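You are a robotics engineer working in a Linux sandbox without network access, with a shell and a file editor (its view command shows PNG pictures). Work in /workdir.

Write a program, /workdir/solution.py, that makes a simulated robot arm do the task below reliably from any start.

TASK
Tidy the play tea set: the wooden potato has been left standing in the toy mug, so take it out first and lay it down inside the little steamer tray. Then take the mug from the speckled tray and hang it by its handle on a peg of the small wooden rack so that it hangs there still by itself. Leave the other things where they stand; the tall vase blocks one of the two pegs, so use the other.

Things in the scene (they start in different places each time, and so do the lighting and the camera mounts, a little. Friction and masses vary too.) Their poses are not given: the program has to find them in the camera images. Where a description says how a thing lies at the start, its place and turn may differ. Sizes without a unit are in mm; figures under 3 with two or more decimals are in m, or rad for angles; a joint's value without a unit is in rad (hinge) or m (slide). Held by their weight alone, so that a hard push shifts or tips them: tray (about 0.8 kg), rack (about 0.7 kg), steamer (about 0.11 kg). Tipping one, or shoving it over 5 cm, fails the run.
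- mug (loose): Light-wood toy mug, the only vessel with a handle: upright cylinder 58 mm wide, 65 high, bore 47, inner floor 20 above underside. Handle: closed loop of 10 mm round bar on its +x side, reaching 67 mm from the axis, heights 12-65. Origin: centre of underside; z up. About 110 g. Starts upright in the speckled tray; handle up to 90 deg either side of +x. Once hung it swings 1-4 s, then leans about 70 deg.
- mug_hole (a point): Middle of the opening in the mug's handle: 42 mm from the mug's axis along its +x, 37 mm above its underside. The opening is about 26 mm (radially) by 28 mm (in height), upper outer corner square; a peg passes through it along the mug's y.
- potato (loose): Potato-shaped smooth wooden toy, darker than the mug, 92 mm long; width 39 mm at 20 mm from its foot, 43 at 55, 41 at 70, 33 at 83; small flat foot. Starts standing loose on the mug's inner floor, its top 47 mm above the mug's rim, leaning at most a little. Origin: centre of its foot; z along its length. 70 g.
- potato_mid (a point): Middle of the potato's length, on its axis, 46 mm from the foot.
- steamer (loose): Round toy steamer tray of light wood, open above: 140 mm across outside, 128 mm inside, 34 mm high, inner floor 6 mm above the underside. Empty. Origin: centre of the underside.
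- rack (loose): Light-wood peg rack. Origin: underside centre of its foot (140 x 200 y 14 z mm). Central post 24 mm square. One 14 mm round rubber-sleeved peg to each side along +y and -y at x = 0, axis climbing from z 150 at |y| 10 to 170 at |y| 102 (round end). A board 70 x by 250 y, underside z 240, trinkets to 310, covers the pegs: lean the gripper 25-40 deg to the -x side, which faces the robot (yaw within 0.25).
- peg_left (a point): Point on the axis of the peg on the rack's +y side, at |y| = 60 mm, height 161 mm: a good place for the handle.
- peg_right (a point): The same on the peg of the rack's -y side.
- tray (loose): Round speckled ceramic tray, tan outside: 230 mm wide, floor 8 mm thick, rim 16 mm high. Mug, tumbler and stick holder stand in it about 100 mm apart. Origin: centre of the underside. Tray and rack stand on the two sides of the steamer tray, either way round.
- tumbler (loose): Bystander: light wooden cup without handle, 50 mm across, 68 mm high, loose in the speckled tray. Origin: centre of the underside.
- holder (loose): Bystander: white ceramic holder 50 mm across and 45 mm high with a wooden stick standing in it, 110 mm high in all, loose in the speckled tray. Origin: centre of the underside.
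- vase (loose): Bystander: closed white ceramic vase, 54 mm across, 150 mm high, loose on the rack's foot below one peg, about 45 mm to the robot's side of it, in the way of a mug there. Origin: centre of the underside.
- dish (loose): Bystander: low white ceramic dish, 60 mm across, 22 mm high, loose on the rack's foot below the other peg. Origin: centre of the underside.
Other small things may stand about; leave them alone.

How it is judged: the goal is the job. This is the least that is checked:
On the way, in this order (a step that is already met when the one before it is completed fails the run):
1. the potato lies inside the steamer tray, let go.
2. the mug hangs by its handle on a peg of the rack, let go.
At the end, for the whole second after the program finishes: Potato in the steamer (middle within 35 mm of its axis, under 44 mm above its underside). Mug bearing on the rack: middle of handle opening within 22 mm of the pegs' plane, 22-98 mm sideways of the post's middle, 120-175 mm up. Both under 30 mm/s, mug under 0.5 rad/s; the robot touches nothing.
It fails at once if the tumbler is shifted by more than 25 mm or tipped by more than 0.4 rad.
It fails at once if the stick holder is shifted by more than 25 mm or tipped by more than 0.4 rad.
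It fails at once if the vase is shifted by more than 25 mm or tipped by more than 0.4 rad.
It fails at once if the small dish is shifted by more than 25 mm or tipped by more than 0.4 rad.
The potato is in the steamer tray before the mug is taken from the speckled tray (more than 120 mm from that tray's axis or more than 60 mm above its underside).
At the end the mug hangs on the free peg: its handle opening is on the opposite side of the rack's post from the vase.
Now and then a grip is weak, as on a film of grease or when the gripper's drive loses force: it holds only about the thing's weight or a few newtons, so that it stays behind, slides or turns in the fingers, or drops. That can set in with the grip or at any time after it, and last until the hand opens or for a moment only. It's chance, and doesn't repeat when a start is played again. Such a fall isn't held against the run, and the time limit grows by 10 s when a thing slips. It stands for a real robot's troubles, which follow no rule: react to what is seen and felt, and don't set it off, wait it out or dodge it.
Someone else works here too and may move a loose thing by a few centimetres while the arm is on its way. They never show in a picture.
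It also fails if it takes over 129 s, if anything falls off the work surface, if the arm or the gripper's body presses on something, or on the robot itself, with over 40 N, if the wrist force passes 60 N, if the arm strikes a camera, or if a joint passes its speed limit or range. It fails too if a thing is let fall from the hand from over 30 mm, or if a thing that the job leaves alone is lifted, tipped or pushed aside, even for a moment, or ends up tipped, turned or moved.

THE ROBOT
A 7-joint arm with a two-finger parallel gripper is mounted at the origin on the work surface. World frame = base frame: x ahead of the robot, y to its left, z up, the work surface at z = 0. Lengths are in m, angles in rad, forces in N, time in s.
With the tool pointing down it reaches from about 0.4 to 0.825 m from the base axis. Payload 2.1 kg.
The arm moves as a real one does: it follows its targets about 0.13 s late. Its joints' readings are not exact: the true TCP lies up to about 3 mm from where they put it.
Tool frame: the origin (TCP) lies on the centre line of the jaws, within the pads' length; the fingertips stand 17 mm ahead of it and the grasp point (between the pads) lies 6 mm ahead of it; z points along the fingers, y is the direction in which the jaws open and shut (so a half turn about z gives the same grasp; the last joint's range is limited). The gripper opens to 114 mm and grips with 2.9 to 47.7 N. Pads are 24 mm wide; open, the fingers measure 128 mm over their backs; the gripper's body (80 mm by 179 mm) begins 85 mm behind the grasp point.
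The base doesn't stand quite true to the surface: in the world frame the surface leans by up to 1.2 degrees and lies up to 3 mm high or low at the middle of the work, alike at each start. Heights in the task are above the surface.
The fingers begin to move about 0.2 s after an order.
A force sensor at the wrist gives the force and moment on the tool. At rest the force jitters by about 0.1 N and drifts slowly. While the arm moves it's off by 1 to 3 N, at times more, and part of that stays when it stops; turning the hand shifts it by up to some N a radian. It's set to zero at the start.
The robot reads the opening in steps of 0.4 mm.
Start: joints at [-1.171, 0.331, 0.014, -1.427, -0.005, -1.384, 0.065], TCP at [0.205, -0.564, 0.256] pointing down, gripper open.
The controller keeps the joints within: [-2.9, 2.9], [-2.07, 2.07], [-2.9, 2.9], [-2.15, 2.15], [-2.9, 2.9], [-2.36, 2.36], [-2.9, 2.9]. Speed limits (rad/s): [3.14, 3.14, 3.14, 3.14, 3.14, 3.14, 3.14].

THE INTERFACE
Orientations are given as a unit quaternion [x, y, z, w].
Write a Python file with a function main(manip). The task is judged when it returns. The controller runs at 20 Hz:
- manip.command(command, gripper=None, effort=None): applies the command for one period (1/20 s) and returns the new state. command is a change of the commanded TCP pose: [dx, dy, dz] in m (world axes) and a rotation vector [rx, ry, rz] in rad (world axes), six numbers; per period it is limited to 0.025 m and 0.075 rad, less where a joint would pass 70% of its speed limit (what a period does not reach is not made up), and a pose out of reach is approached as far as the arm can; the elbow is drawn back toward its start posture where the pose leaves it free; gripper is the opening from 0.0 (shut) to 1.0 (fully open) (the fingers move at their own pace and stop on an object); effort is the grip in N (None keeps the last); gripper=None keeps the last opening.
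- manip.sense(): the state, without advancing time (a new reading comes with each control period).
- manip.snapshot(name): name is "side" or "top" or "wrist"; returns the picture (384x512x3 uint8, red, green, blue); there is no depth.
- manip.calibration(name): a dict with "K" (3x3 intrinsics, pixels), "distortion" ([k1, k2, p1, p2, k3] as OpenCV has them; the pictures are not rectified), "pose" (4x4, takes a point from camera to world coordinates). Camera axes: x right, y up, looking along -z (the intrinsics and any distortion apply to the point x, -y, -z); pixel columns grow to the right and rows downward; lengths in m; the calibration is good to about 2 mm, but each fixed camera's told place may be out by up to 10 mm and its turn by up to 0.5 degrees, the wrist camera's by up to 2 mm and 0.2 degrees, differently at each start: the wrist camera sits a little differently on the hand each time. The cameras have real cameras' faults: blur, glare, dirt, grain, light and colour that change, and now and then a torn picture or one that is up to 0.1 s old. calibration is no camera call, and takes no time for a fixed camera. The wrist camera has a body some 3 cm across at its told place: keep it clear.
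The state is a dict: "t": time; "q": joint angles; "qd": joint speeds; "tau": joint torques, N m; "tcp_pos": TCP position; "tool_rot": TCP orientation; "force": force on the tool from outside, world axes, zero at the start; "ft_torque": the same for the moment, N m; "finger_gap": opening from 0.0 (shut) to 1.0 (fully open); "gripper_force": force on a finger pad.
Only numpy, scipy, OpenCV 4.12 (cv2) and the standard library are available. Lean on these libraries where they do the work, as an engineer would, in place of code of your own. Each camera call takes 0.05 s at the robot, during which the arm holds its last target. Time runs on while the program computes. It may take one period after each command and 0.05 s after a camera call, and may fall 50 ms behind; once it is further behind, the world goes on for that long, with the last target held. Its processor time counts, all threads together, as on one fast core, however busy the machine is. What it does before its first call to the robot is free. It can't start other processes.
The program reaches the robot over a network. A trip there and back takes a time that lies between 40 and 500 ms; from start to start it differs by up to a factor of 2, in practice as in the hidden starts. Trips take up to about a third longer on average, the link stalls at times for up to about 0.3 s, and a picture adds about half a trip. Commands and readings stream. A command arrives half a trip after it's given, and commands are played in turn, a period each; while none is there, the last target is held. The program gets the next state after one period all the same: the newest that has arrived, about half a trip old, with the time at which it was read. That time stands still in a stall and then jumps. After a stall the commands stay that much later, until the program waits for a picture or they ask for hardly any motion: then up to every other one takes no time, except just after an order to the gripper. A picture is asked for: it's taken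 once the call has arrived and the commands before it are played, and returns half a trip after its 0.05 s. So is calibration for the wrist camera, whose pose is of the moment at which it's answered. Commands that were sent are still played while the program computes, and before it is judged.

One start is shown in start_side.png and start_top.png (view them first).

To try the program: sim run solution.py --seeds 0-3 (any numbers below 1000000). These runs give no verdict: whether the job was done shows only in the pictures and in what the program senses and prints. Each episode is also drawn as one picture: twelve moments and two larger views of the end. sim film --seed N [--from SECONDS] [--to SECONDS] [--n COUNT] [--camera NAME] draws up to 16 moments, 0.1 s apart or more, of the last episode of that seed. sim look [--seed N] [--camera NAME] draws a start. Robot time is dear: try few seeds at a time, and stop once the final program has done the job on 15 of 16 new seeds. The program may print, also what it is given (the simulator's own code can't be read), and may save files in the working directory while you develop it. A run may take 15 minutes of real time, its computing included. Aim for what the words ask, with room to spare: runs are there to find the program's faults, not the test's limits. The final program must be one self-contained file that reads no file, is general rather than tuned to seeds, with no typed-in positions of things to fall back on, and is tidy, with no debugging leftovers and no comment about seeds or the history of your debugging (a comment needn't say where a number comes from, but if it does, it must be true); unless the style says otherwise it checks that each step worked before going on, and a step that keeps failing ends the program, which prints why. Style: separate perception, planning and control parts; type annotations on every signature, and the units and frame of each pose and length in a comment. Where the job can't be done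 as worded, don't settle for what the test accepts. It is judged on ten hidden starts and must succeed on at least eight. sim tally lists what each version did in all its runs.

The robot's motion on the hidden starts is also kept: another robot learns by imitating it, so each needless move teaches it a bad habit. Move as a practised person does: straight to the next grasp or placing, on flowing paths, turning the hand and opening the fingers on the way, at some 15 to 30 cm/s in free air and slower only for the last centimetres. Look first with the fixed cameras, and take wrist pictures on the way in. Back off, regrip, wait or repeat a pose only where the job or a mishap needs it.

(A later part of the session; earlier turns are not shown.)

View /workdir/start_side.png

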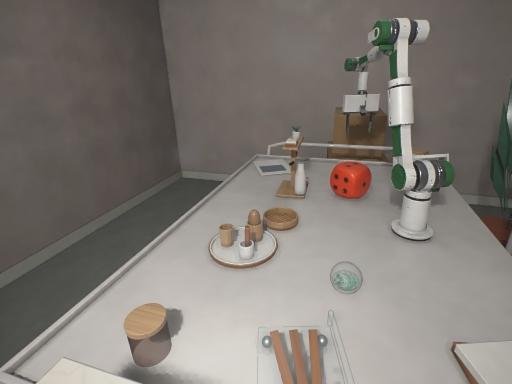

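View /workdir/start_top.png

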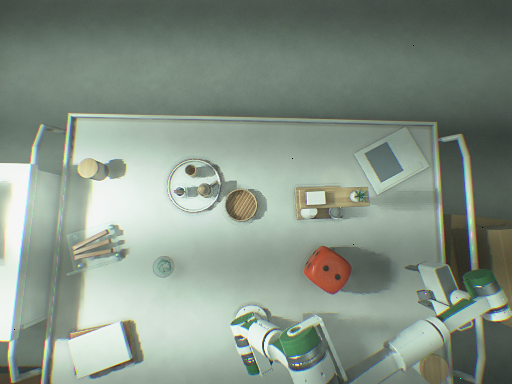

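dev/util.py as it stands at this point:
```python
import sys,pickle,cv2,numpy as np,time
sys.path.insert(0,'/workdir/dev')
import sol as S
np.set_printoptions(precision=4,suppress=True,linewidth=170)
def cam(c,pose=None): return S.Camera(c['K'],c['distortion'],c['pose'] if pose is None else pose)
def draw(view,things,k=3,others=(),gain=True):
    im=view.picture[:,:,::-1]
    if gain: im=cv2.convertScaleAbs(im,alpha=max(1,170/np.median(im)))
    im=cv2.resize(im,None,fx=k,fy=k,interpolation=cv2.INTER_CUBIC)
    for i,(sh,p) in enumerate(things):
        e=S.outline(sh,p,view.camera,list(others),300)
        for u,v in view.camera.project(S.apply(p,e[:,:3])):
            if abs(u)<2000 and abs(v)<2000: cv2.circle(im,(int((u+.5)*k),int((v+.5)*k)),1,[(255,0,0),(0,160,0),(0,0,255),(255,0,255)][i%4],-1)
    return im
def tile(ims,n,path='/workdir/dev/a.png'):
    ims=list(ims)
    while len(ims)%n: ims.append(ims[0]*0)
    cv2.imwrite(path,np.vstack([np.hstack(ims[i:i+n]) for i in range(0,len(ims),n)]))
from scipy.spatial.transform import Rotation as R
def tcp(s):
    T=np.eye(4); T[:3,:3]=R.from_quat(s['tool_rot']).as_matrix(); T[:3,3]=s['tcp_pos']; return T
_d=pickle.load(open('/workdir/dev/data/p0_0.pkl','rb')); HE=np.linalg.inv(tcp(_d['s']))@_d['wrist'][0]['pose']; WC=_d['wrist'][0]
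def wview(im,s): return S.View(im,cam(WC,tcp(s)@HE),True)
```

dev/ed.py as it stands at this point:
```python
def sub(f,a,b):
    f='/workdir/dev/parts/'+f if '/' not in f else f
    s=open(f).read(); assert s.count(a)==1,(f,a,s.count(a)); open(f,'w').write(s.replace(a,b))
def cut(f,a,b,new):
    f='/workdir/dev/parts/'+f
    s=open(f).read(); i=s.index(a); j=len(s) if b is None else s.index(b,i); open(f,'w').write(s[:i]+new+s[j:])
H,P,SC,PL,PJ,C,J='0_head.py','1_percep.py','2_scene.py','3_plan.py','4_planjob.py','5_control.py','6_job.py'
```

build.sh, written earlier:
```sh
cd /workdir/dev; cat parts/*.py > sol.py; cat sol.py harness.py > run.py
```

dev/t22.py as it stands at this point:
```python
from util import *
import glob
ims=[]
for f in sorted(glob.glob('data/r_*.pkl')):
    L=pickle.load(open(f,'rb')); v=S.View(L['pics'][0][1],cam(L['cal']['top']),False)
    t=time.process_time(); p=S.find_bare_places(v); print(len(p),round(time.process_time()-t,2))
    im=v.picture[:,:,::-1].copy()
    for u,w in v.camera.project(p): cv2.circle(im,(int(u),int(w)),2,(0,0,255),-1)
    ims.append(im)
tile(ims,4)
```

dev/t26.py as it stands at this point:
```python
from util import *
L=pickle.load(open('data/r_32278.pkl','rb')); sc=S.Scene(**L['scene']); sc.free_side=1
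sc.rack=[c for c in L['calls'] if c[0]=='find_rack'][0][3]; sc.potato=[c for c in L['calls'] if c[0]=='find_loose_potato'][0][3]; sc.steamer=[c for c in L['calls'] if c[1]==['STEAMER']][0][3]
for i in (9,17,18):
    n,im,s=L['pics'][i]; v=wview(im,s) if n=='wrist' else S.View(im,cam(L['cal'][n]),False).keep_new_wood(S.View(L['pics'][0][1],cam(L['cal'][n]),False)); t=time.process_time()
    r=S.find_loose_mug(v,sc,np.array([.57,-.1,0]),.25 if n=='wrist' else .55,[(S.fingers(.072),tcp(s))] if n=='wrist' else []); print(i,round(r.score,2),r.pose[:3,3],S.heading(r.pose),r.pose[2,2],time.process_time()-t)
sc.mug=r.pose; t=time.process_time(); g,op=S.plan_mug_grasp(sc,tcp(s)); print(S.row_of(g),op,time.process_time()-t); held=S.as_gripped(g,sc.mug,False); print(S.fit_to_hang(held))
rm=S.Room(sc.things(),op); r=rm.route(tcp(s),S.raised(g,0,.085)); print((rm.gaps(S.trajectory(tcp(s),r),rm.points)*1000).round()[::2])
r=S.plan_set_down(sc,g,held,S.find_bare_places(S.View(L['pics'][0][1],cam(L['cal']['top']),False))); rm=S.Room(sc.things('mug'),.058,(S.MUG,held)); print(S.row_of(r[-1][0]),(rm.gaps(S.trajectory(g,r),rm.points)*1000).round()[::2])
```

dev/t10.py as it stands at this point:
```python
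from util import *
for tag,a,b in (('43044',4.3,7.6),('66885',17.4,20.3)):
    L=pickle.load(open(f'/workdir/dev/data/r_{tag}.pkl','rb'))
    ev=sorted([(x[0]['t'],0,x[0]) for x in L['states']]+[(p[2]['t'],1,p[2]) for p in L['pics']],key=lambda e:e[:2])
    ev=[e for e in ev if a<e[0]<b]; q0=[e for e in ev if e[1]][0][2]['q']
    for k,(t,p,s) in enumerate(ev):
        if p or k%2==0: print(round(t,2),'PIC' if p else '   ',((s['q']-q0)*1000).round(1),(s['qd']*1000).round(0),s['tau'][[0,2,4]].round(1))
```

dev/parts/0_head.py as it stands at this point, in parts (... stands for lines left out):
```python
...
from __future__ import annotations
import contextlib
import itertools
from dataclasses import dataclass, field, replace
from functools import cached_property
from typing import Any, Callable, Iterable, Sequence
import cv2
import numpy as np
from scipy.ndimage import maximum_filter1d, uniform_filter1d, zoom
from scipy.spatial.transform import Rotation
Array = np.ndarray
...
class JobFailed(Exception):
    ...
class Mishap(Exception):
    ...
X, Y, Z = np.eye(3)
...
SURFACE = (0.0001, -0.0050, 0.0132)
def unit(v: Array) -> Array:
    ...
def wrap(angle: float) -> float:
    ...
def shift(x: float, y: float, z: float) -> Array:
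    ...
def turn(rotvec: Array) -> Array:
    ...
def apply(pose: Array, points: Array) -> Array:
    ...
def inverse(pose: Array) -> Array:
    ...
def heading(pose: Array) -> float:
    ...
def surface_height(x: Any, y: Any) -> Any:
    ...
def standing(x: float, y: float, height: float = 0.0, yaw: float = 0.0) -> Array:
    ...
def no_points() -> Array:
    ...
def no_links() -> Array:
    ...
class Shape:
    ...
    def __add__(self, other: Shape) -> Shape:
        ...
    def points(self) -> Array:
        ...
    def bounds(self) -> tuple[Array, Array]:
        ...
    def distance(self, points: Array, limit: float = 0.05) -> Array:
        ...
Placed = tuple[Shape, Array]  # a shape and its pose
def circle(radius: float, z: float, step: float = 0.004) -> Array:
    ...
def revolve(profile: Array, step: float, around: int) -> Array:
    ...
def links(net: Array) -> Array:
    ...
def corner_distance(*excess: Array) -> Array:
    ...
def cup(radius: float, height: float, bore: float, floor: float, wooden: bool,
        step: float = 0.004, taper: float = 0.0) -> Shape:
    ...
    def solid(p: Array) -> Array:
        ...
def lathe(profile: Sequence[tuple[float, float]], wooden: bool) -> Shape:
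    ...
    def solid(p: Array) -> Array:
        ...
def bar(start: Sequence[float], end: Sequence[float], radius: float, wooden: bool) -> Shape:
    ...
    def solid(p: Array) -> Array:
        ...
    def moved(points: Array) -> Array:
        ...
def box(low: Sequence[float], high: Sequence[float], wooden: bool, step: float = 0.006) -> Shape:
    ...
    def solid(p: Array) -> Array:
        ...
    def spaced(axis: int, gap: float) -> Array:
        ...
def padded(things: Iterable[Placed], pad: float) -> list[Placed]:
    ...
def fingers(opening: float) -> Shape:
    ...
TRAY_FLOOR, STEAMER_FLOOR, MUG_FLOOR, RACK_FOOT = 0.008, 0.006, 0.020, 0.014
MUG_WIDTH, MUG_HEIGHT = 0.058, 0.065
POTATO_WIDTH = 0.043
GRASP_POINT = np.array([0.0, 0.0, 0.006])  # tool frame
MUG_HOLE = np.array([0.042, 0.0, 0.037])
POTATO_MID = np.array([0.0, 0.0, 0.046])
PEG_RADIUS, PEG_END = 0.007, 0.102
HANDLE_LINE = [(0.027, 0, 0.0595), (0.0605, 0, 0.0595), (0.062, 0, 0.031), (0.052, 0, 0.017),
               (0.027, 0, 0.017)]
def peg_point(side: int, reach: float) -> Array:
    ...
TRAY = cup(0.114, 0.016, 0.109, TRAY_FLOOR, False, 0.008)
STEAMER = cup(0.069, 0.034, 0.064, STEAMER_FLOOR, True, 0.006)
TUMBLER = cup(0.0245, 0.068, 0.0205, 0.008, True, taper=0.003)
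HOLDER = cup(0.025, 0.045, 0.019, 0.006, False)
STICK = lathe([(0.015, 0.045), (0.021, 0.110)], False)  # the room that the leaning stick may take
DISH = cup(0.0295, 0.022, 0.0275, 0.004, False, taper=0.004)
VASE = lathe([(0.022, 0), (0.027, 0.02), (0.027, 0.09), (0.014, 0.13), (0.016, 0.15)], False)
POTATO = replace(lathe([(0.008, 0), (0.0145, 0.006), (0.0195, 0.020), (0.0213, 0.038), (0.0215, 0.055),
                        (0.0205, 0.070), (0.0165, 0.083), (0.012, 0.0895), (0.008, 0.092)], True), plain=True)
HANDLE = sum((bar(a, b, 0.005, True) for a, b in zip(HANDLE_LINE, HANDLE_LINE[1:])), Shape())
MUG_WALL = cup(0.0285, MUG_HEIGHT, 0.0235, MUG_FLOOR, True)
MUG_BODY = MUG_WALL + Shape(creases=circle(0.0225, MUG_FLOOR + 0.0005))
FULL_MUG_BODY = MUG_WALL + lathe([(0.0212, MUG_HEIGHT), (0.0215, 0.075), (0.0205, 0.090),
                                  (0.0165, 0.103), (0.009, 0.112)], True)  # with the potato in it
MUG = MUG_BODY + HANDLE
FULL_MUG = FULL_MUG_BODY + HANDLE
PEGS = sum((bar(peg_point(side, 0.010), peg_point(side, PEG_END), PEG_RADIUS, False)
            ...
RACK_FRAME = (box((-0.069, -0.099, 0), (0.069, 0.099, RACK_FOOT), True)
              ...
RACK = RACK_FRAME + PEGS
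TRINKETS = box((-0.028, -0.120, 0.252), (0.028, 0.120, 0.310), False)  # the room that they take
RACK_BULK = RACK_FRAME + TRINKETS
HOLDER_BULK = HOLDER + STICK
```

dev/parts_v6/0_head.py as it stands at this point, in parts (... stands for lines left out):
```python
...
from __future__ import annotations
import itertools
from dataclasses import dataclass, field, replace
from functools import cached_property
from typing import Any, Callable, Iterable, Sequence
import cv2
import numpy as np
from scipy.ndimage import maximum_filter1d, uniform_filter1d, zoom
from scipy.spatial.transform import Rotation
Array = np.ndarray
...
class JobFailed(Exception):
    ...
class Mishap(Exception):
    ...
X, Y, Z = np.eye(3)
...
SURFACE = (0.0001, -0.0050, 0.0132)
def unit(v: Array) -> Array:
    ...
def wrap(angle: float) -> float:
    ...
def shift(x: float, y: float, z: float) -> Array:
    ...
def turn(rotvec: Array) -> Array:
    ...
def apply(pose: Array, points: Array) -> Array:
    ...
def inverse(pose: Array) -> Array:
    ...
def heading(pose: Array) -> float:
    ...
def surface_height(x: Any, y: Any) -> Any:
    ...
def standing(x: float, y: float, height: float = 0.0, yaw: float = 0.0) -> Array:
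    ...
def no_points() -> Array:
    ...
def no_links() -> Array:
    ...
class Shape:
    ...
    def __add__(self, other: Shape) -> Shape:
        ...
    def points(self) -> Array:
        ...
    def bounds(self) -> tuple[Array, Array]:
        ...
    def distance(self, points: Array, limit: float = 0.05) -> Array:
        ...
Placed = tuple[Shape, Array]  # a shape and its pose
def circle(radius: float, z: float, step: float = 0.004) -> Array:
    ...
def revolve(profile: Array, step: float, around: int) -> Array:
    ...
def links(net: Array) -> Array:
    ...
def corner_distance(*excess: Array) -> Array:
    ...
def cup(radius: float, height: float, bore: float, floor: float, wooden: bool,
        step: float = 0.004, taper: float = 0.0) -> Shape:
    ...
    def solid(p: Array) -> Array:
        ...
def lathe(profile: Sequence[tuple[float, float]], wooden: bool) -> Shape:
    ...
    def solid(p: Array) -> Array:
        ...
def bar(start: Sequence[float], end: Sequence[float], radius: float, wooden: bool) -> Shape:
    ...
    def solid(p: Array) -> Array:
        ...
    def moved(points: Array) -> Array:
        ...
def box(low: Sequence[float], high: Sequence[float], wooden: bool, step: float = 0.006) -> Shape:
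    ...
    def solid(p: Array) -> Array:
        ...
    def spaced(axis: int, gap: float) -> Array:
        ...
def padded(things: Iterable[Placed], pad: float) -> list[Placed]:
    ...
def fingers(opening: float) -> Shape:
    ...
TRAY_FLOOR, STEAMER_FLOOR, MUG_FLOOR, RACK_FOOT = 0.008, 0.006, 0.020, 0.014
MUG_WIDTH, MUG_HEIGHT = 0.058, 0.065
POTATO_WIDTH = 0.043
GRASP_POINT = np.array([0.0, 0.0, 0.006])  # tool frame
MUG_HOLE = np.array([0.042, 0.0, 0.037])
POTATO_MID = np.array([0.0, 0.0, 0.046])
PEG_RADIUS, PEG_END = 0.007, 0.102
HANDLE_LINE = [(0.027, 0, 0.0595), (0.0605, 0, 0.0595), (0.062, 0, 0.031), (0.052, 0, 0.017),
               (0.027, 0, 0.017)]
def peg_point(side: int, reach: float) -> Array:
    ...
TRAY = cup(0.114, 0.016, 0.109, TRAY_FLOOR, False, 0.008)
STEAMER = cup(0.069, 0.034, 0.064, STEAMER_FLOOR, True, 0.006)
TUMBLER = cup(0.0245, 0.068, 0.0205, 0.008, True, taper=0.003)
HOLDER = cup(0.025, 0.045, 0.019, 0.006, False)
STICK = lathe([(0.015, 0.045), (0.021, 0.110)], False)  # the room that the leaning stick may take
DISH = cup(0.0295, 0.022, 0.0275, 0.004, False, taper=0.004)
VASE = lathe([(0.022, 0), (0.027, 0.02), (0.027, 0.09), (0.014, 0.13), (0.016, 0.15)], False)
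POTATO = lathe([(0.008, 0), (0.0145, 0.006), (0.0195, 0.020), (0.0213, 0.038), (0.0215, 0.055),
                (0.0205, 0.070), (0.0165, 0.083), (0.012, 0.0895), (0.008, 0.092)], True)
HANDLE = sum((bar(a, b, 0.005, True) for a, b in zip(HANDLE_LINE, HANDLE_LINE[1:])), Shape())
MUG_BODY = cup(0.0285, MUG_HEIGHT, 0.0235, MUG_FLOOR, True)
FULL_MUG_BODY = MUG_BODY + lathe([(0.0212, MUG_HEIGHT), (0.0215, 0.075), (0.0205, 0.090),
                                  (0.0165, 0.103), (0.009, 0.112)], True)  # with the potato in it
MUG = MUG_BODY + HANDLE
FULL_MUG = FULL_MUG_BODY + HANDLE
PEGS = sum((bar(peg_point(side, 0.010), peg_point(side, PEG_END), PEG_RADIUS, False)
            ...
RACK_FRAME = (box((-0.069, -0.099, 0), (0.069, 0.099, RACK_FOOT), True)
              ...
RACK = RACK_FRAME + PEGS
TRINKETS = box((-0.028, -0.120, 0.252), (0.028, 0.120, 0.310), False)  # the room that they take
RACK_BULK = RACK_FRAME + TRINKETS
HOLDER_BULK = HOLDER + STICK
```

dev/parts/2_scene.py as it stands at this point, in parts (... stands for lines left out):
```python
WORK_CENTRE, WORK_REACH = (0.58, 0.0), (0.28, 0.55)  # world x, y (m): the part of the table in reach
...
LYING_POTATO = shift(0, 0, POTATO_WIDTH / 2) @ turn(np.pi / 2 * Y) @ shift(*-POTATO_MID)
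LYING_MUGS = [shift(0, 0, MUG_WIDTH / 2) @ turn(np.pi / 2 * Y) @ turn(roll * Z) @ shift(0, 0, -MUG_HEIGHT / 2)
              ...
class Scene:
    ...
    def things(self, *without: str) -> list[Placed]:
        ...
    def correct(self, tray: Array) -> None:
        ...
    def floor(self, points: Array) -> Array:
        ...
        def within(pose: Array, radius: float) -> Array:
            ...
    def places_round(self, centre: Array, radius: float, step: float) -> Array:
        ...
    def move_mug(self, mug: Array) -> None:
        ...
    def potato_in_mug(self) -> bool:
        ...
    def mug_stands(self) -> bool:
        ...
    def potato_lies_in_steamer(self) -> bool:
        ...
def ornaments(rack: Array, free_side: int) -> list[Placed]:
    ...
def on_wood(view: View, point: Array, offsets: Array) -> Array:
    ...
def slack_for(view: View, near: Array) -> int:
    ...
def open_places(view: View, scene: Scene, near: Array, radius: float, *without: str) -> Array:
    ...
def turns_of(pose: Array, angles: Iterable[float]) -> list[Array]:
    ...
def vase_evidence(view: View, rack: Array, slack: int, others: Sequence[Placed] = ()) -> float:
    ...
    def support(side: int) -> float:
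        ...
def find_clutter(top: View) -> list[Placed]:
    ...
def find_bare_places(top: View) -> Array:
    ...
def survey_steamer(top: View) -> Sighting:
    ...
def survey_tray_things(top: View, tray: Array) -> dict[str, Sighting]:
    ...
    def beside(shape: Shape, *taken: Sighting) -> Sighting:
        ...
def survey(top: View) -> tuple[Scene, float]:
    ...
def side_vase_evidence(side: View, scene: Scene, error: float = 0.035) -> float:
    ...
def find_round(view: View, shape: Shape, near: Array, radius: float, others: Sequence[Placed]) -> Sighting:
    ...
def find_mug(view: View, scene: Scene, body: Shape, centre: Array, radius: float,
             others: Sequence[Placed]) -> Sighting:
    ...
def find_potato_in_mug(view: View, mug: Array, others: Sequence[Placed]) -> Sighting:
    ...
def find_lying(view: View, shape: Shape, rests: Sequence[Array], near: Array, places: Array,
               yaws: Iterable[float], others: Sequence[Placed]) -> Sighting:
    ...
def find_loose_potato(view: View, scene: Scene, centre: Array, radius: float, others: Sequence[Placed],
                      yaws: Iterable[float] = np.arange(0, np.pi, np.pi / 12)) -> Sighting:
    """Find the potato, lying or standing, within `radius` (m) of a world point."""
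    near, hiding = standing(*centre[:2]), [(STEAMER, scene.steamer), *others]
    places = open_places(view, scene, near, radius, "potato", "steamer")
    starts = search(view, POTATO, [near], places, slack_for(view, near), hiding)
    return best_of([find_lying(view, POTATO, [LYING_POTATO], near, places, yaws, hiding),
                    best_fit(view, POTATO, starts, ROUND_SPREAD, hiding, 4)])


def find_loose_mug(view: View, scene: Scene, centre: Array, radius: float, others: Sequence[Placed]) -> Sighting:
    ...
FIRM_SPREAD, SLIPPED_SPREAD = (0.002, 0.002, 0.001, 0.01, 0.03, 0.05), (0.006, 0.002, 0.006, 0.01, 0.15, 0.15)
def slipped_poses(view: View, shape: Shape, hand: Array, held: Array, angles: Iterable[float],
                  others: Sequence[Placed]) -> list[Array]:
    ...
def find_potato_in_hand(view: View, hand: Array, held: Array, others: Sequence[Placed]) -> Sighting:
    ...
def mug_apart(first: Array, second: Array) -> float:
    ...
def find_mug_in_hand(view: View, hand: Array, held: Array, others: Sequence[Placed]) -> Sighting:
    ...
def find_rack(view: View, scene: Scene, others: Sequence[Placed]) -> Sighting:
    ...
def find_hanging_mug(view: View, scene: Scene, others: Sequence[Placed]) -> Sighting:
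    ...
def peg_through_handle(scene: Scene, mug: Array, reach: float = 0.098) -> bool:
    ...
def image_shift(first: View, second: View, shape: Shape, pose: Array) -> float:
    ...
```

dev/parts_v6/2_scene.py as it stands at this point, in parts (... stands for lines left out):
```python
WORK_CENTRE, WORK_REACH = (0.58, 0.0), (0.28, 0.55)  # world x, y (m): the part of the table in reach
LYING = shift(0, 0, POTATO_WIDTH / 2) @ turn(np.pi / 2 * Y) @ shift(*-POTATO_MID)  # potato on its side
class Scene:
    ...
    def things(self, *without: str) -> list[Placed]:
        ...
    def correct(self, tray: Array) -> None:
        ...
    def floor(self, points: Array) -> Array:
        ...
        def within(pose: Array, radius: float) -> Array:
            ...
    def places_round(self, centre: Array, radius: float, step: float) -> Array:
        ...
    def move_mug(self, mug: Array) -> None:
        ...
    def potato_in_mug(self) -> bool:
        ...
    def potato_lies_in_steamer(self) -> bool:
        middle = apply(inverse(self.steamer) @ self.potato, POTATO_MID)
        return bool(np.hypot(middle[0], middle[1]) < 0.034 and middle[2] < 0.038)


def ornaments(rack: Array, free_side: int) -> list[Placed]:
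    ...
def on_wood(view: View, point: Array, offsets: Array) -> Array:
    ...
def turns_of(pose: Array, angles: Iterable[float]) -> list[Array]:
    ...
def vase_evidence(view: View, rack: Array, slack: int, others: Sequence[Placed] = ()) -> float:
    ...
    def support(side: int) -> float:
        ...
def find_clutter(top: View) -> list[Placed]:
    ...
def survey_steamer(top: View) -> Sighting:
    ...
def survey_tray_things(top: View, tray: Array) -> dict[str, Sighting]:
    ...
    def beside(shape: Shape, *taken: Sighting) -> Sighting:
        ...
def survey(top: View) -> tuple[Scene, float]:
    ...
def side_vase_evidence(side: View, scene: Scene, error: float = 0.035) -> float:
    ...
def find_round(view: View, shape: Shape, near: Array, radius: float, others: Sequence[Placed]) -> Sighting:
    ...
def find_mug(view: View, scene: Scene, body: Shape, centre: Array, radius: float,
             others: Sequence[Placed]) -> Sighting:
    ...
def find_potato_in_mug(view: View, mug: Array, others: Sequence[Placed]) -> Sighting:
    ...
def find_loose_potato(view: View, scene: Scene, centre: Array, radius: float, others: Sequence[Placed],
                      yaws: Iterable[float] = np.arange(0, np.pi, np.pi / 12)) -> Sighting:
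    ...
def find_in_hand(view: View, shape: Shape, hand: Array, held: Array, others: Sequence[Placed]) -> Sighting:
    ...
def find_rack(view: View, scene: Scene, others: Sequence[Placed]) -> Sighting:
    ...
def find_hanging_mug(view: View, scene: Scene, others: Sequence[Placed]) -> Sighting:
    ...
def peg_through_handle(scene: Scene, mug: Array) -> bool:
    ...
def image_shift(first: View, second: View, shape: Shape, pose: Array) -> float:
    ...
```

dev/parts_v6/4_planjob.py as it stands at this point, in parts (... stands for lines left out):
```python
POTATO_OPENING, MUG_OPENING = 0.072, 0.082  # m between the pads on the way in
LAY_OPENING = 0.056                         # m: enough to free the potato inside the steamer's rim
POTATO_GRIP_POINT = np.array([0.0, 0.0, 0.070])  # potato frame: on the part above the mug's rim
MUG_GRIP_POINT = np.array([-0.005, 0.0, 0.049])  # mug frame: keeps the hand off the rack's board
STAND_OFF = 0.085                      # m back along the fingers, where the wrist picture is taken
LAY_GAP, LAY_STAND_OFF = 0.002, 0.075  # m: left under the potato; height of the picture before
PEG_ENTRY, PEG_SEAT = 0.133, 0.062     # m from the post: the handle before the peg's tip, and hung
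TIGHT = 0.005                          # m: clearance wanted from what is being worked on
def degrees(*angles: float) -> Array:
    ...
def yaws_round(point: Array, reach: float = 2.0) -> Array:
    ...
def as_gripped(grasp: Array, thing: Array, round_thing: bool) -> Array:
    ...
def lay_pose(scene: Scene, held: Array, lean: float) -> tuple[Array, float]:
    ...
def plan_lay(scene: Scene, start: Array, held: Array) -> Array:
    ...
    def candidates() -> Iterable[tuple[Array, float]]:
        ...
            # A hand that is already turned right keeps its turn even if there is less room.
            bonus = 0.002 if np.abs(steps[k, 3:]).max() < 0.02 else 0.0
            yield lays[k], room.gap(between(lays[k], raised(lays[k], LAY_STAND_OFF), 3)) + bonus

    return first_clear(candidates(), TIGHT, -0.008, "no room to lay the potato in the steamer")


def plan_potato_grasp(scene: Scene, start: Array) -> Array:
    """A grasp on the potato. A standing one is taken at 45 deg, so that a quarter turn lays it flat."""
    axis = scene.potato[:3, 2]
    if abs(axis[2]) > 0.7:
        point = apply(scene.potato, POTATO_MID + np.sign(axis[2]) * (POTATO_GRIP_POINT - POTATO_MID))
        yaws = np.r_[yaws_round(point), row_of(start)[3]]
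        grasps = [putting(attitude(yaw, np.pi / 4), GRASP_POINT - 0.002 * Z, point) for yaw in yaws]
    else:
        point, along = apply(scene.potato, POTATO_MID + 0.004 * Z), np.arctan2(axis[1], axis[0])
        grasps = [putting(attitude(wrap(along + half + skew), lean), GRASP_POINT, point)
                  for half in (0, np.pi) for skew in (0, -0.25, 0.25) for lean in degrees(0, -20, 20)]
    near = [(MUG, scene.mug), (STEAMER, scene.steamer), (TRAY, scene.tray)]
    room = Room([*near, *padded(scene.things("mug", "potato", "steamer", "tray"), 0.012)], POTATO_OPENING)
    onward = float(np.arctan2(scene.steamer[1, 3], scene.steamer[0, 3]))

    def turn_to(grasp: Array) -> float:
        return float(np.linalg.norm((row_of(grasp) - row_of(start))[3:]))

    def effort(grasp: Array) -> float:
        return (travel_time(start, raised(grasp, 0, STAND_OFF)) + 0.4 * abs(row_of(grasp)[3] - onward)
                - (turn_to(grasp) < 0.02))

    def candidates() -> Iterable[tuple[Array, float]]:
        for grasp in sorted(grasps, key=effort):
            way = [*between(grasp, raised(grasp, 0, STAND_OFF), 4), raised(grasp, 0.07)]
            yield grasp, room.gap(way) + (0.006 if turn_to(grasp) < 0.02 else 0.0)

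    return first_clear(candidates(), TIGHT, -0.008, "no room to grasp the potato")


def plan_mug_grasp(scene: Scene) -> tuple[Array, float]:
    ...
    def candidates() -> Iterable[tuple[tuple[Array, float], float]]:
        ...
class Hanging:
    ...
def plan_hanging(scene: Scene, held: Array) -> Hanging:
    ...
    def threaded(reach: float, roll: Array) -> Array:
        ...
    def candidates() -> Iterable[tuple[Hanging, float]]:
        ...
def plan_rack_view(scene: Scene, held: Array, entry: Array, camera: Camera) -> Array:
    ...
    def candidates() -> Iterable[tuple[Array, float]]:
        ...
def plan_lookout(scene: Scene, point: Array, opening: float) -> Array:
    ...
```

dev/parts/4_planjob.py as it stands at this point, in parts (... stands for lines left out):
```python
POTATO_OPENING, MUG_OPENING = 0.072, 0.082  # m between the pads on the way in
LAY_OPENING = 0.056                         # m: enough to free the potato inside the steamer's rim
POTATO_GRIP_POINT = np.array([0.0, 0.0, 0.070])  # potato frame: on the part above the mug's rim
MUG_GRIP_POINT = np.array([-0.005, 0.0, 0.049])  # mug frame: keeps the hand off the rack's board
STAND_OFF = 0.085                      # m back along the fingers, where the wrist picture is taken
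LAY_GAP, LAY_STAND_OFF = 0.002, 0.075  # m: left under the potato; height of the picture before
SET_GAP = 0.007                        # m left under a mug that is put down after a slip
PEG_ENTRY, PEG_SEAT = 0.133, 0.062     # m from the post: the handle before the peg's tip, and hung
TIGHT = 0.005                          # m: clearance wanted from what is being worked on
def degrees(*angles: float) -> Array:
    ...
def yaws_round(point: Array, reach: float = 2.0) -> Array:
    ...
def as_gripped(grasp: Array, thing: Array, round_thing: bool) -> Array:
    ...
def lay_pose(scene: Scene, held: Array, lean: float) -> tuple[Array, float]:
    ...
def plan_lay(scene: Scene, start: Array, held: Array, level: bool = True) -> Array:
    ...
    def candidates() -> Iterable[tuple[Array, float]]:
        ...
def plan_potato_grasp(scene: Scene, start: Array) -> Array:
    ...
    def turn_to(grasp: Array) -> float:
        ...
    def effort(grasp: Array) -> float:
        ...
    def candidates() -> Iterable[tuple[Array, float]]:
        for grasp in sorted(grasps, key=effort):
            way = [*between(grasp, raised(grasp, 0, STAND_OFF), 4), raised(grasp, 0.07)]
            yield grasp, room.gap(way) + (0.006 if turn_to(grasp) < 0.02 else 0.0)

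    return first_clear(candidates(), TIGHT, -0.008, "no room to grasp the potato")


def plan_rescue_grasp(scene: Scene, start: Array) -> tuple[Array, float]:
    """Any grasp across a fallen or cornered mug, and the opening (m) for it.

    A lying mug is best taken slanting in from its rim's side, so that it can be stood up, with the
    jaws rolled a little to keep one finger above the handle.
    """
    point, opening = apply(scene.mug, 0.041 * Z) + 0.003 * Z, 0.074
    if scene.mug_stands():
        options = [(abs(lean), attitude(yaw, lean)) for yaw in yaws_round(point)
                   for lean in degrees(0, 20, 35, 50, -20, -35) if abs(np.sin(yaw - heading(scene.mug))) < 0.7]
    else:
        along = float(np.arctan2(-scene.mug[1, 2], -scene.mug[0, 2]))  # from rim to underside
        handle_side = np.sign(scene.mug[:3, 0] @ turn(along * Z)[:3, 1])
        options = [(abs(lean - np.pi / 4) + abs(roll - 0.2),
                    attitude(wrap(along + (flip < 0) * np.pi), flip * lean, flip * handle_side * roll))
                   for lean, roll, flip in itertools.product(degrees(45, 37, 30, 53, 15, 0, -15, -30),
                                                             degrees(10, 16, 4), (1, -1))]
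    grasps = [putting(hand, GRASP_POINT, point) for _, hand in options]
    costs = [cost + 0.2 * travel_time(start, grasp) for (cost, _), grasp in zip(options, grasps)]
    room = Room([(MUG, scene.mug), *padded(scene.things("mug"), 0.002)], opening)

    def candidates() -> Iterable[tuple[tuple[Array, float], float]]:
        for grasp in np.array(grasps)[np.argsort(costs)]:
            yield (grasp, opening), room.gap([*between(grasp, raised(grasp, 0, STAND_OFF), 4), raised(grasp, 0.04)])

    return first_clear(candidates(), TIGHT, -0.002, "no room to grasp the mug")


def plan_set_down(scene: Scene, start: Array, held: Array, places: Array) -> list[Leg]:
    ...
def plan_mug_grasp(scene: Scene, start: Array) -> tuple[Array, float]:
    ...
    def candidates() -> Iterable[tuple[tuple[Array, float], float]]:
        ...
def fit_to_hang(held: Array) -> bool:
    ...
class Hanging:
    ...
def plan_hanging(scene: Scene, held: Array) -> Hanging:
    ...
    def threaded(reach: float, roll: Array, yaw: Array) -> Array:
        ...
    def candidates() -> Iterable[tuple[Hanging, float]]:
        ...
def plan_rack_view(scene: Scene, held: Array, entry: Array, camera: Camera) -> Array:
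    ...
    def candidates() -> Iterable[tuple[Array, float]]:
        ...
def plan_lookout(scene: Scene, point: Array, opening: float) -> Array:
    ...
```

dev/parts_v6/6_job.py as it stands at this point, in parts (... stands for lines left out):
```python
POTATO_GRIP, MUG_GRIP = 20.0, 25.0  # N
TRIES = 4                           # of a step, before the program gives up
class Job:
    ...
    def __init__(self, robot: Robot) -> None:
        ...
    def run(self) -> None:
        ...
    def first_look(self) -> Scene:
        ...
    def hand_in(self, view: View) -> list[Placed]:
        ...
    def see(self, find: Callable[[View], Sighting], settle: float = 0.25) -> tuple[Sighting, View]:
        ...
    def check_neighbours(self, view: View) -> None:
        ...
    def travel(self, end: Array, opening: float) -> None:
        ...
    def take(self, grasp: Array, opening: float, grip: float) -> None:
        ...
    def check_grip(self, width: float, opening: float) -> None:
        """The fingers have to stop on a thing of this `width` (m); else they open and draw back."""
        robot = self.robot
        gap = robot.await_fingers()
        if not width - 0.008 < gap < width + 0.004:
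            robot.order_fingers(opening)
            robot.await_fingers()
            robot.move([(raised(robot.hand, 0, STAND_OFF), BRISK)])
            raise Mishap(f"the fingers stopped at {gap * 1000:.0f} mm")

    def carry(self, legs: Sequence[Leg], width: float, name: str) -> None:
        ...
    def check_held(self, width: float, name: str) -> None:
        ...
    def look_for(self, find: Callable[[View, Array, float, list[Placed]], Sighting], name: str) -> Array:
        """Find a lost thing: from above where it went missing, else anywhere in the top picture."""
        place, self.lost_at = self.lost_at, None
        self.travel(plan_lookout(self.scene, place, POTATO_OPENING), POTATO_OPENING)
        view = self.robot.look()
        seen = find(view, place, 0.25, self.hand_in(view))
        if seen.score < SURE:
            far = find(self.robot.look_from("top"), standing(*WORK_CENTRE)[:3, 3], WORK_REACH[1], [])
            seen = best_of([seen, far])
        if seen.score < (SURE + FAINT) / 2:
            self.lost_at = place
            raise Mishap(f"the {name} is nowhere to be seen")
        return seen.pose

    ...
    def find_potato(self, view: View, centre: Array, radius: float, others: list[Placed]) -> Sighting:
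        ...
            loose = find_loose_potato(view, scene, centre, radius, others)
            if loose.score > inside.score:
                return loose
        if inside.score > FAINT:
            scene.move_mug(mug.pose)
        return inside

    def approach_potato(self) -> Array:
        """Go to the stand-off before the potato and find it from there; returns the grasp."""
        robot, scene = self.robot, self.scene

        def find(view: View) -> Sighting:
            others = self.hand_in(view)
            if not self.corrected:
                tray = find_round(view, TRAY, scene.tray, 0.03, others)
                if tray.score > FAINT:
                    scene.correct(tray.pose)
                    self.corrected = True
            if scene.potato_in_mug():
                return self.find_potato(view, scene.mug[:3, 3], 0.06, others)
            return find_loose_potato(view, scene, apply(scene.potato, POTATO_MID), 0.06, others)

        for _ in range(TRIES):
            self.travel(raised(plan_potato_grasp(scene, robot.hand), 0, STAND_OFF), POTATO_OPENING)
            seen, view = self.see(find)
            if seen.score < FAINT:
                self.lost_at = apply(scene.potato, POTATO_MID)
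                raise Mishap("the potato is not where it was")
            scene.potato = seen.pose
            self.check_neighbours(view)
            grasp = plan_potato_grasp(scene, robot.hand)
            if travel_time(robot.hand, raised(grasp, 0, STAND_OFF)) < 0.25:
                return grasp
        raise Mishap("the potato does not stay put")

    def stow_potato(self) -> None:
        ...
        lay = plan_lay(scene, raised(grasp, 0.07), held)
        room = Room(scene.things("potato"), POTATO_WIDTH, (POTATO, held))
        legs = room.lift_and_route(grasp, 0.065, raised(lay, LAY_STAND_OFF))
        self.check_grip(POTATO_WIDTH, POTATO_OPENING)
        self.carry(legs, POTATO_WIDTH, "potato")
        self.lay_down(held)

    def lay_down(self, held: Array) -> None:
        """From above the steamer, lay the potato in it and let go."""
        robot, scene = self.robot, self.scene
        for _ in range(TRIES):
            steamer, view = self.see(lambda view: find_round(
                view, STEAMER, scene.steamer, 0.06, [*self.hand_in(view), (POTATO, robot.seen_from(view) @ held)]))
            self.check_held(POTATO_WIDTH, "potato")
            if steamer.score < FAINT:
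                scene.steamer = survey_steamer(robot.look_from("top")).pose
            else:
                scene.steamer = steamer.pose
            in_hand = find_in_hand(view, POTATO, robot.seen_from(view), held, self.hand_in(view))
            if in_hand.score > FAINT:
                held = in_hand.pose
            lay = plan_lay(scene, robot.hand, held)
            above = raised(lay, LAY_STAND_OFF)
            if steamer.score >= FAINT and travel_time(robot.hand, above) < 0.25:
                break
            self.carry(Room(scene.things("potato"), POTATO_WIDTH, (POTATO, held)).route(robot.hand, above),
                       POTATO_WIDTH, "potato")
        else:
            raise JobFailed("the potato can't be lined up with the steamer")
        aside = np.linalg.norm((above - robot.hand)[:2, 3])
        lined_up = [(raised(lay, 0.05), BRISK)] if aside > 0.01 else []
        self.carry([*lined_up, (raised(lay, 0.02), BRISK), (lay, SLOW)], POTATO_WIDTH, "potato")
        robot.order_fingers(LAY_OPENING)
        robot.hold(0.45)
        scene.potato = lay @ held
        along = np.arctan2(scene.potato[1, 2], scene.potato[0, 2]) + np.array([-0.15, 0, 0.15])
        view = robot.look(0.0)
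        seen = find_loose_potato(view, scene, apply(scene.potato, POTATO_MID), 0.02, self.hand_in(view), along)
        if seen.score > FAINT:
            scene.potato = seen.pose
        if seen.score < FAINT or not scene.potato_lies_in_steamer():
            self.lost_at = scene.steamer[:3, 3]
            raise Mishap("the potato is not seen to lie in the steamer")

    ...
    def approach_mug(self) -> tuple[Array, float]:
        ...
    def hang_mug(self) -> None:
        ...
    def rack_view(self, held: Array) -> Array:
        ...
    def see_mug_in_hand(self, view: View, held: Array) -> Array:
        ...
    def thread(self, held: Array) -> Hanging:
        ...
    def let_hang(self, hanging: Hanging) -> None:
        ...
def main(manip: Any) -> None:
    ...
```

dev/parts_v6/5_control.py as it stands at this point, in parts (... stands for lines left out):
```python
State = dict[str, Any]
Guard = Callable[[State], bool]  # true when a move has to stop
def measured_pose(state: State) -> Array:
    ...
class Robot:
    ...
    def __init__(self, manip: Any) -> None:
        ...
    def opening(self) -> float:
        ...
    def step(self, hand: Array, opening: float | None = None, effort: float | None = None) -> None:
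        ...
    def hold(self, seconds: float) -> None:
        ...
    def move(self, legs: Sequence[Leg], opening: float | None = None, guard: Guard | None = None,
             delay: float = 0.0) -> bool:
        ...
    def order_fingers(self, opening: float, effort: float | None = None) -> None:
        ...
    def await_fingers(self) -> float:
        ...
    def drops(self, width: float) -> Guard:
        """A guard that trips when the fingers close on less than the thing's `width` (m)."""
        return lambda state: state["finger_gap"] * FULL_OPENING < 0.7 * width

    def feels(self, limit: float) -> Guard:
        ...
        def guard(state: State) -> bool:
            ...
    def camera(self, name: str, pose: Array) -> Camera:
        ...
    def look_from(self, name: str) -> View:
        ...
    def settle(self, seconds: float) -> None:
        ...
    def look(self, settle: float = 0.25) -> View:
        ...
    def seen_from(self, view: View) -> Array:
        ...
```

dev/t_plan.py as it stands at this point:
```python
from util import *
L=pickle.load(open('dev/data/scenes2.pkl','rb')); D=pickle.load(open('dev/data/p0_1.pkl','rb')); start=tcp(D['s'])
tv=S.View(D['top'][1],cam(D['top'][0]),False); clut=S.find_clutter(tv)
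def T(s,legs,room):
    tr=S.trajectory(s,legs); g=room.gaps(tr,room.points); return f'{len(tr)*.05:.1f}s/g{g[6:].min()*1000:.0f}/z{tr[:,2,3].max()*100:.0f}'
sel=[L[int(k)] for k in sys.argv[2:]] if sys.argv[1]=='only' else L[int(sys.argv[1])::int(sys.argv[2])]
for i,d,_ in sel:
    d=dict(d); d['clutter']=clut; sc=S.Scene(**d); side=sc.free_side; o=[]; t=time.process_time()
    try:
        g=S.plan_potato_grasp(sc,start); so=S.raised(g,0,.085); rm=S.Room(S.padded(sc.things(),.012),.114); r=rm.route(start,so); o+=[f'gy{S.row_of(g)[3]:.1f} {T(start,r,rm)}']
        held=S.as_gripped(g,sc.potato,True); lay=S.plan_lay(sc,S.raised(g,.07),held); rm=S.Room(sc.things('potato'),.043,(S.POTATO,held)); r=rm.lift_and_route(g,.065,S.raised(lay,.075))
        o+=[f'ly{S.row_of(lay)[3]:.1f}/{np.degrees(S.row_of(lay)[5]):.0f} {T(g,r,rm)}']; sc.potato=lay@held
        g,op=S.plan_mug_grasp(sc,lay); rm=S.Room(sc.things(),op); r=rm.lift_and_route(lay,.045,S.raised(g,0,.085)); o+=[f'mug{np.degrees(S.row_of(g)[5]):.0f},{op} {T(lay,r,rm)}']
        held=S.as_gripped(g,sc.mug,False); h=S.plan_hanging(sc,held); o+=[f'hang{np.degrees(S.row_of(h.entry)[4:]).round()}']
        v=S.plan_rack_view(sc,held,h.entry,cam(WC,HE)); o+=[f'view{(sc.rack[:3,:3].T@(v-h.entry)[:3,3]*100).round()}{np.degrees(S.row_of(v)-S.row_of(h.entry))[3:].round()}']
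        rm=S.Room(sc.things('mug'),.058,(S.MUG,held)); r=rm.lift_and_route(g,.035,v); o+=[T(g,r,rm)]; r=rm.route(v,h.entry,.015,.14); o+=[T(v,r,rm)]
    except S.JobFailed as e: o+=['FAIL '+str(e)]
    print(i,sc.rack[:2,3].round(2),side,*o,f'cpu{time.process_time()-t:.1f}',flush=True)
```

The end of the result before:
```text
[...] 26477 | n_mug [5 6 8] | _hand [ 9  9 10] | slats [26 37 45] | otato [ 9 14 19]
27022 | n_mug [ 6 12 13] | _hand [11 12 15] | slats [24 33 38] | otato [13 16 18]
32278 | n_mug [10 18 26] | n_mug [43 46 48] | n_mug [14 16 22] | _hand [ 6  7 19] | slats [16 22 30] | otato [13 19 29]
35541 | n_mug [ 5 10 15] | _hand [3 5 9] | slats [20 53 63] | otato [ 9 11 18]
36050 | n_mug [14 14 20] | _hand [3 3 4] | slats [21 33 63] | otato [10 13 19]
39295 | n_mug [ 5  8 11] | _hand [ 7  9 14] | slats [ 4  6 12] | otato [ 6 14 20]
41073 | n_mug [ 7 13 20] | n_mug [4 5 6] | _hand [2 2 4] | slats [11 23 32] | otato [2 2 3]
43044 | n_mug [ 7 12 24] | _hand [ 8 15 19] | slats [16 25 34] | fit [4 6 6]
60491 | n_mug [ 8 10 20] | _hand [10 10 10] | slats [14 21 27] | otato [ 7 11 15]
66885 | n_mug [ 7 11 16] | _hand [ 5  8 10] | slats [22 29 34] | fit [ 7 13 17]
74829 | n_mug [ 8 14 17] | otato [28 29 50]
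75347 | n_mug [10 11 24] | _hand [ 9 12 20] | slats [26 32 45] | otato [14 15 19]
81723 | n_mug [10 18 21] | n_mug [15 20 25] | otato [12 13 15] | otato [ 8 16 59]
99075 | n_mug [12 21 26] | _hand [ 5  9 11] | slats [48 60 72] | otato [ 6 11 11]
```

```bash
cd /workdir/dev; cat > t29.py <<'E'
from util import *
import glob
from dataclasses import replace
PL=S.POTATO; S.POTATO=replace(S.POTATO,plain=False)
def sectors(v,p,oth):
    e=S.outline(S.POTATO,p,v.camera,oth,200); pts=S.apply(p,e[:,:3]); px=v.camera.project(pts); al=v.camera.project(S.apply(p,e[:,:3]+.001*e[:,3:]))-px
    d=np.round(np.arctan2(al[:,0],-al[:,1])/np.pi*8).astype(int)%8; sc=v.edge_maps(1)[(d,*v.index(px))]; ok=v.contains(px)
    ends=[ok&(e[:,2]<.012),ok&(e[:,2]>.080)]
    sp=S.wood_spots(PL,p,v.camera.pose[:3,3],oth,60); q=v.index(v.camera.project(S.apply(p,sp))); coh=v.edge_maps(2)[:,q[0],q[1]].mean(1).max() if len(sp) else 0
    return [round(float(sc[m].mean()),2) if m.sum()>3 else None for m in ends],round(float(coh),2),round(float(S.likeness(v,PL,p,S.HERE,1,oth,220)[0]),2)
for f in sorted(glob.glob('data/r_*.pkl')):
    L=pickle.load(open(f,'rb'))
    st=[c for c in L['calls'] if c[1]==['STEAMER']]; k0=st[0][2] if st else 99; st=st[0][3] if st else L['scene']['steamer']
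    sc=S.Scene(**{**L['scene'],'clutter':[]}); sc.steamer=st
    for i,(n,im,s) in enumerate(L['pics'][:9]):
        if n!='wrist': continue
        v=wview(im,s); rim=v.camera.project(S.apply(st,S.circle(.05,.02)[:,:3]))
        if v.contains(rim).mean()<.8 or i in(k0,k0+1): continue
        oth=[(S.fingers(s['finger_gap']*.114),tcp(s))]; r=S.find_loose_potato(v,sc,st[:3,3],.035,oth)
        if r.score>.2: print(f[7:12],i,'TRUE ' if i>k0 else 'false',round(r.score,2),sectors(v,r.pose,oth+[(S.STEAMER,st)]))
L=pickle.load(open('data/r_32278.pkl','rb'))
for tag,i in (('32278',17),('60491',18),('60491',20),('74829',2)):
    L=pickle.load(open(f'data/r_{tag}.pkl','rb')); sc=S.Scene(**L['scene']); n,im,s=L['pics'][i]; v=wview(im,s);oth=[(S.fingers(s['finger_gap']*.114),tcp(s))]
    sc.steamer=st=S.find_round(v,S.STEAMER,sc.steamer,.06,oth).pose; r=S.find_loose_potato(v,sc,st[:3,3],.035,oth); print(tag,i,round(r.score,2),sectors(v,r.pose,oth+[(S.STEAMER,st)]))
E
python3 t29.py
```

```text
07209 2 false 0.3 ([0.13, 0.31], 0.59, 0.18)
07209 5 TRUE  0.66 ([0.63, 0.31], 0.09, 0.61)
07209 6 TRUE  0.44 ([0.25, 0.39], 0.14, 0.38)
07209 8 TRUE  0.41 ([0.52, 0.21], 0.34, 0.26)
26477 5 TRUE  0.46 ([0.26, 0.68], 0.2, 0.36)
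26477 6 TRUE  0.44 ([0.45, 0.25], 0.49, 0.26)
26477 7 TRUE  0.32 ([0.21, 0.44], 0.39, 0.18)
26477 8 TRUE  0.34 ([0.14, 0.48], 0.33, 0.19)
27022 1 false 0.38 ([0.39, None], 0.26, 0.28)
27022 5 TRUE  0.37 ([0.67, 0.14], 0.2, 0.28)
27022 6 TRUE  0.36 ([0.63, None], 0.19, 0.31)
27022 7 TRUE  0.55 ([0.74, None], 0.23, 0.42)
27022 8 TRUE  0.56 ([0.73, None], 0.23, 0.42)
32278 2 false 0.6 ([0.51, 0.18], 0.51, 0.29)
35541 1 false 0.53 ([0.29, 0.27], 0.77, 0.14)
35541 4 TRUE  0.7 ([0.51, 0.68], 0.15, 0.62)
36050 5 TRUE  0.64 ([0.47, 0.76], 0.35, 0.45)
36050 6 TRUE  0.7 ([0.08, 0.76], 0.07, 0.66)
36050 7 TRUE  0.82 ([0.67, 0.84], 0.21, 0.67)
36050 8 TRUE  0.81 ([0.67, 0.86], 0.22, 0.67)
39295 6 TRUE  0.5 ([0.32, 0.26], 0.24, 0.37)
39295 8 TRUE  0.47 ([0.36, 0.44], 0.58, 0.22)
41073 1 false 0.43 ([0.58, 0.21], 0.56, 0.24)
41073 5 TRUE  0.38 ([0.34, 0.46], 0.11, 0.33)
43044 7 TRUE  0.4 ([0.34, 0.31], 0.18, 0.3)
43044 8 TRUE  0.58 ([0.43, 0.88], 0.25, 0.47)
74829 2 false 0.6 ([0.11, 0.61], 0.76, 0.25)
74829 4 false 0.36 ([0.41, 0.54], 0.52, 0.17)
75347 5 TRUE  0.62 ([0.58, 0.95], 0.24, 0.44)
75347 7 TRUE  0.68 ([0.59, 0.58], 0.59, 0.29)
75347 8 TRUE  0.71 ([0.74, 0.56], 0.59, 0.29)
81723 3 false 0.5 ([0.43, 0.51], 0.45, 0.24)
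81723 4 false 0.52 ([0.42, 0.25], 0.31, 0.36)
32278 17 0.66 ([0.6, 0.95], 0.15, 0.58)
60491 18 0.55 ([0.18, 0.63], 0.12, 0.46)
60491 20 0.64 ([0.21, 0.83], 0.27, 0.46)
74829 2 0.62 ([0.2, 0.5], 0.75, 0.26)
```

```bash
cd /workdir/dev; python3 - <<'E'
from ed import *
sub(H,'''POTATO = replace(lathe([(0.008, 0), (0.0145, 0.006), (0.0195, 0.020), (0.0213, 0.038), (0.0215, 0.055),
                        (0.0205, 0.070), (0.0165, 0.083), (0.012, 0.0895), (0.008, 0.092)], True), plain=True)''','''POTATO = lathe([(0.008, 0), (0.0145, 0.006), (0.0195, 0.020), (0.0213, 0.038), (0.0215, 0.055),
                (0.0205, 0.070), (0.0165, 0.083), (0.012, 0.0895), (0.008, 0.092)], True)
PLAIN_POTATO = replace(POTATO, plain=True)  # for telling it from the steamer's slats''')
sub(SC,'''    starts = search(view, POTATO, [near], places, slack_for(view, near), hiding)
    return best_of([find_lying(view, POTATO, [LYING_POTATO], near, places, yaws, hiding),
                    best_fit(view, POTATO, starts, ROUND_SPREAD, hiding, 4)])''','''    starts = search(view, PLAIN_POTATO, [near], places, slack_for(view, near), hiding)
    return best_of([find_lying(view, PLAIN_POTATO, [LYING_POTATO], near, places, yaws, hiding),
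                    best_fit(view, PLAIN_POTATO, starts, ROUND_SPREAD, hiding, 4)])''')
sub(SC,"np.hypot(middle[0], middle[1]) < 0.034 and","np.hypot(middle[0], middle[1]) < 0.030 and")
cut(PJ,"def plan_potato_grasp","def plan_rescue_grasp",'''def plan_potato_grasp(scene: Scene, start: Array) -> tuple[Array, float]:
    """A grasp on the potato and the opening (m) for it. A standing one is taken at 45 deg, so that
    a quarter turn lays it flat; a lying one across its length, wherever there is room."""
    axis = scene.potato[:3, 2]
    if abs(axis[2]) > 0.7:
        point = apply(scene.potato, POTATO_MID + np.sign(axis[2]) * (POTATO_GRIP_POINT - POTATO_MID))
        options = [(0.0, putting(attitude(yaw, np.pi / 4), GRASP_POINT - 0.002 * Z, point))
                   for yaw in np.r_[yaws_round(point), row_of(start)[3]]]
    else:
        along = np.arctan2(axis[1], axis[0])
        options = [(abs(lean) + 2 * abs(skew) + 40 * abs(off),
                    putting(attitude(wrap(along + half + skew), lean), GRASP_POINT,
                            apply(scene.potato, POTATO_MID + (0.004 + off) * Z)))
                   for half, skew, lean, off in itertools.product(
                       (0, np.pi), (0, -0.3, 0.3), degrees(0, -20, 20, -40, 40), (0, -0.014, 0.014, -0.026, 0.026))]
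    near = [(MUG, scene.mug), (STEAMER, scene.steamer), (TRAY, scene.tray)]
    things = [*near, *padded(scene.things("mug", "potato", "steamer", "tray"), 0.012)]
    onward = float(np.arctan2(scene.steamer[1, 3], scene.steamer[0, 3]))

    def turned_right(grasp: Array) -> bool:
        """A hand that is already turned right keeps its turn even if there is less room."""
        return bool(np.linalg.norm((row_of(grasp) - row_of(start))[3:]) < 0.02)

    def effort(option: tuple[float, Array]) -> float:
        cost, grasp = option
        return (cost + travel_time(start, raised(grasp, 0, STAND_OFF)) + 0.4 * abs(row_of(grasp)[3] - onward)
                - turned_right(grasp))

    def candidates() -> Iterable[tuple[tuple[Array, float], float]]:
        for opening in (POTATO_OPENING, LAY_OPENING):
            room = Room(things, opening)
            for _, grasp in sorted(options, key=effort):
                way = [*between(grasp, raised(grasp, 0, STAND_OFF), 4), raised(grasp, 0.07)]
                yield (grasp, opening), room.gap(way) + 0.006 * turned_right(grasp)

    return first_clear(candidates(), TIGHT, -0.012, "no room to grasp the potato")


''')
cut(J,"    def approach_potato","    def lay_down",'''    def approach_potato(self) -> tuple[Array, float]:
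        """Go to the stand-off before the potato and find it from there; returns grasp and opening (m)."""
        robot, scene = self.robot, self.scene

        def find(view: View) -> Sighting:
            others = self.hand_in(view)
            if not self.corrected:
                tray = find_round(view, TRAY, scene.tray, 0.03, others)
                if tray.score > FAINT:
                    scene.correct(tray.pose)
                    self.corrected = True
            if scene.potato_in_mug():
                return self.find_potato(view, scene.mug[:3, 3], 0.06, others)
            mug = find_mug(view, scene, MUG_BODY, scene.mug[:3, 3], 0.03, others)
            if mug.score > SURE:
                scene.mug = mug.pose
            return find_loose_potato(view, scene, apply(scene.potato, POTATO_MID), 0.06, others)

        grasp, opening = plan_potato_grasp(scene, robot.hand)
        for _ in range(TRIES):
            self.travel(raised(grasp, 0, STAND_OFF), opening)
            seen, view = self.see(find)
            if seen.score < FAINT:
                self.lost_at = apply(scene.potato, POTATO_MID)
                raise Mishap("the potato is not where it was")
            scene.potato = seen.pose
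            self.check_neighbours(view)
            grasp, opening = plan_potato_grasp(scene, robot.hand)
            if travel_time(robot.hand, raised(grasp, 0, STAND_OFF)) < 0.25:
                return grasp, opening
        raise Mishap("the potato does not stay put")

    def stow_potato(self) -> None:
        robot, scene = self.robot, self.scene
        if self.lost_at is not None:
            scene.potato = self.look_for(self.find_potato, "potato")
            if scene.potato_lies_in_steamer():
                return
        grasp, opening = self.approach_potato()
        if scene.potato_lies_in_steamer():
            return
        self.take(grasp, opening, POTATO_GRIP)
        held = as_gripped(grasp, scene.potato, True)
        lay = plan_lay(scene, raised(grasp, 0.07), held)
        room = Room(scene.things("potato"), POTATO_WIDTH, (POTATO, held))
        legs = room.lift_and_route(grasp, 0.065, raised(lay, LAY_STAND_OFF))
        self.check_grip(POTATO_WIDTH, opening)
        self.carry(legs, POTATO_WIDTH, "potato")
        self.lay_down(held)

''')
sub(J,'''            view = self.robot.look()
            seen = find(view, over''','''            view = self.robot.look()
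            self.check_neighbours(view)
            steamer = find_round(view, STEAMER, self.scene.steamer, 0.05, self.hand_in(view))
            if steamer.score > SURE:
                self.scene.steamer = steamer.pose
            seen = find(view, over''')
sub(J,'''        if seen.score > FAINT:
            scene.potato = seen.pose
        if seen.score < FAINT or not scene.potato_lies_in_steamer():
''','''        scene.potato = seen.pose
        if seen.score < FAINT - 0.05 or not scene.potato_lies_in_steamer():
''')
sub(J,'''        if not width - 0.008 < gap''','''        if not width - 0.009 < gap''')
sub(C,"< 0.7 * width","< 0.65 * width")
sub('/workdir/dev/t_plan.py',"g=S.plan_potato_grasp(sc,start);","g,_=S.plan_potato_grasp(sc,start);")
E
sh build.sh; python3 - <<'E'
from util import *
L=pickle.load(open('data/r_81723.pkl','rb')); sc=S.Scene(**L['scene']); sc.correct([c for c in L['calls'] if c[1]==['TRAY']][0][3])
n,im,s=L['pics'][4]; v=wview(im,s); oth=[(S.fingers(.072),tcp(s))]
m=S.find_mug(v,sc,S.MUG_BODY,sc.mug[:3,3],.03,oth); print(m.score,m.pose[:3,3],S.heading(m.pose)); sc.mug=m.pose
sc.tumbler=[c for c in L['calls'] if c[1]==['TUMBLER']][-1][3]; sc.holder=[c for c in L['calls'] if c[1]==['HOLDER']][-1][3]
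sc.potato=S.find_loose_potato(v,sc,np.array([.545,.288,0]),.06,oth).pose; t=time.process_time()
g,op=S.plan_potato_grasp(sc,tcp(s)); print(S.row_of(g),op,time.process_time()-t,S.apply(S.inverse(sc.potato)@g,S.GRASP_POINT),[round(S.Room([t],op).gap(S.between(g,S.raised(g,0,.085),6)),4) for t in sc.things('potato')])
# after-lay check with the plain potato
import glob
for f in sorted(glob.glob('data/r_*.pkl')):
    L=pickle.load(open(f,'rb')); st=[c for c in L['calls'] if c[1]==['STEAMER']]; lp=[c for c in L['calls'] if c[0]=='find_loose_potato']
    if not st or not lp: continue
    sc=S.Scene(**{**L['scene'],'clutter':[]}); sc.steamer=st[0][3]; n,im,s=L['pics'][lp[0][2]]; v=wview(im,s); p=lp[0][3]
    r=S.find_loose_potato(v,sc,sc.steamer[:3,3],.02,[(S.fingers(.056),tcp(s))],np.arctan2(p[1,2],p[0,2])+np.array([-.15,0,.15])); sc.potato=r.pose; print(f[7:12],round(r.score,2),sc.potato_lies_in_steamer(),end=' | ')
E
```

```text
0.17883251360507085 [0.5962 0.2788 0.0087] 0.14880970930028892
[ 0.534   0.3136  0.0323  2.3225  0.     -0.3491] 0.072 1.1055824770000002 [-0.     0.     0.076] [0.002, 0.0105, 0.0105, 0.0105, 0.0105, 0.0105, 0.0105, 0.0105, 0.0105]
07209 0.45 True | 26477 0.46 True | 27022 0.46 True | 32278 0.45 True | 35541 0.56 True | 36050 0.46 True | 39295 0.3 True | 41073 0.64 True | 60491 0.37 True | 75347 0.31 True | 99075 0.43 True |
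```

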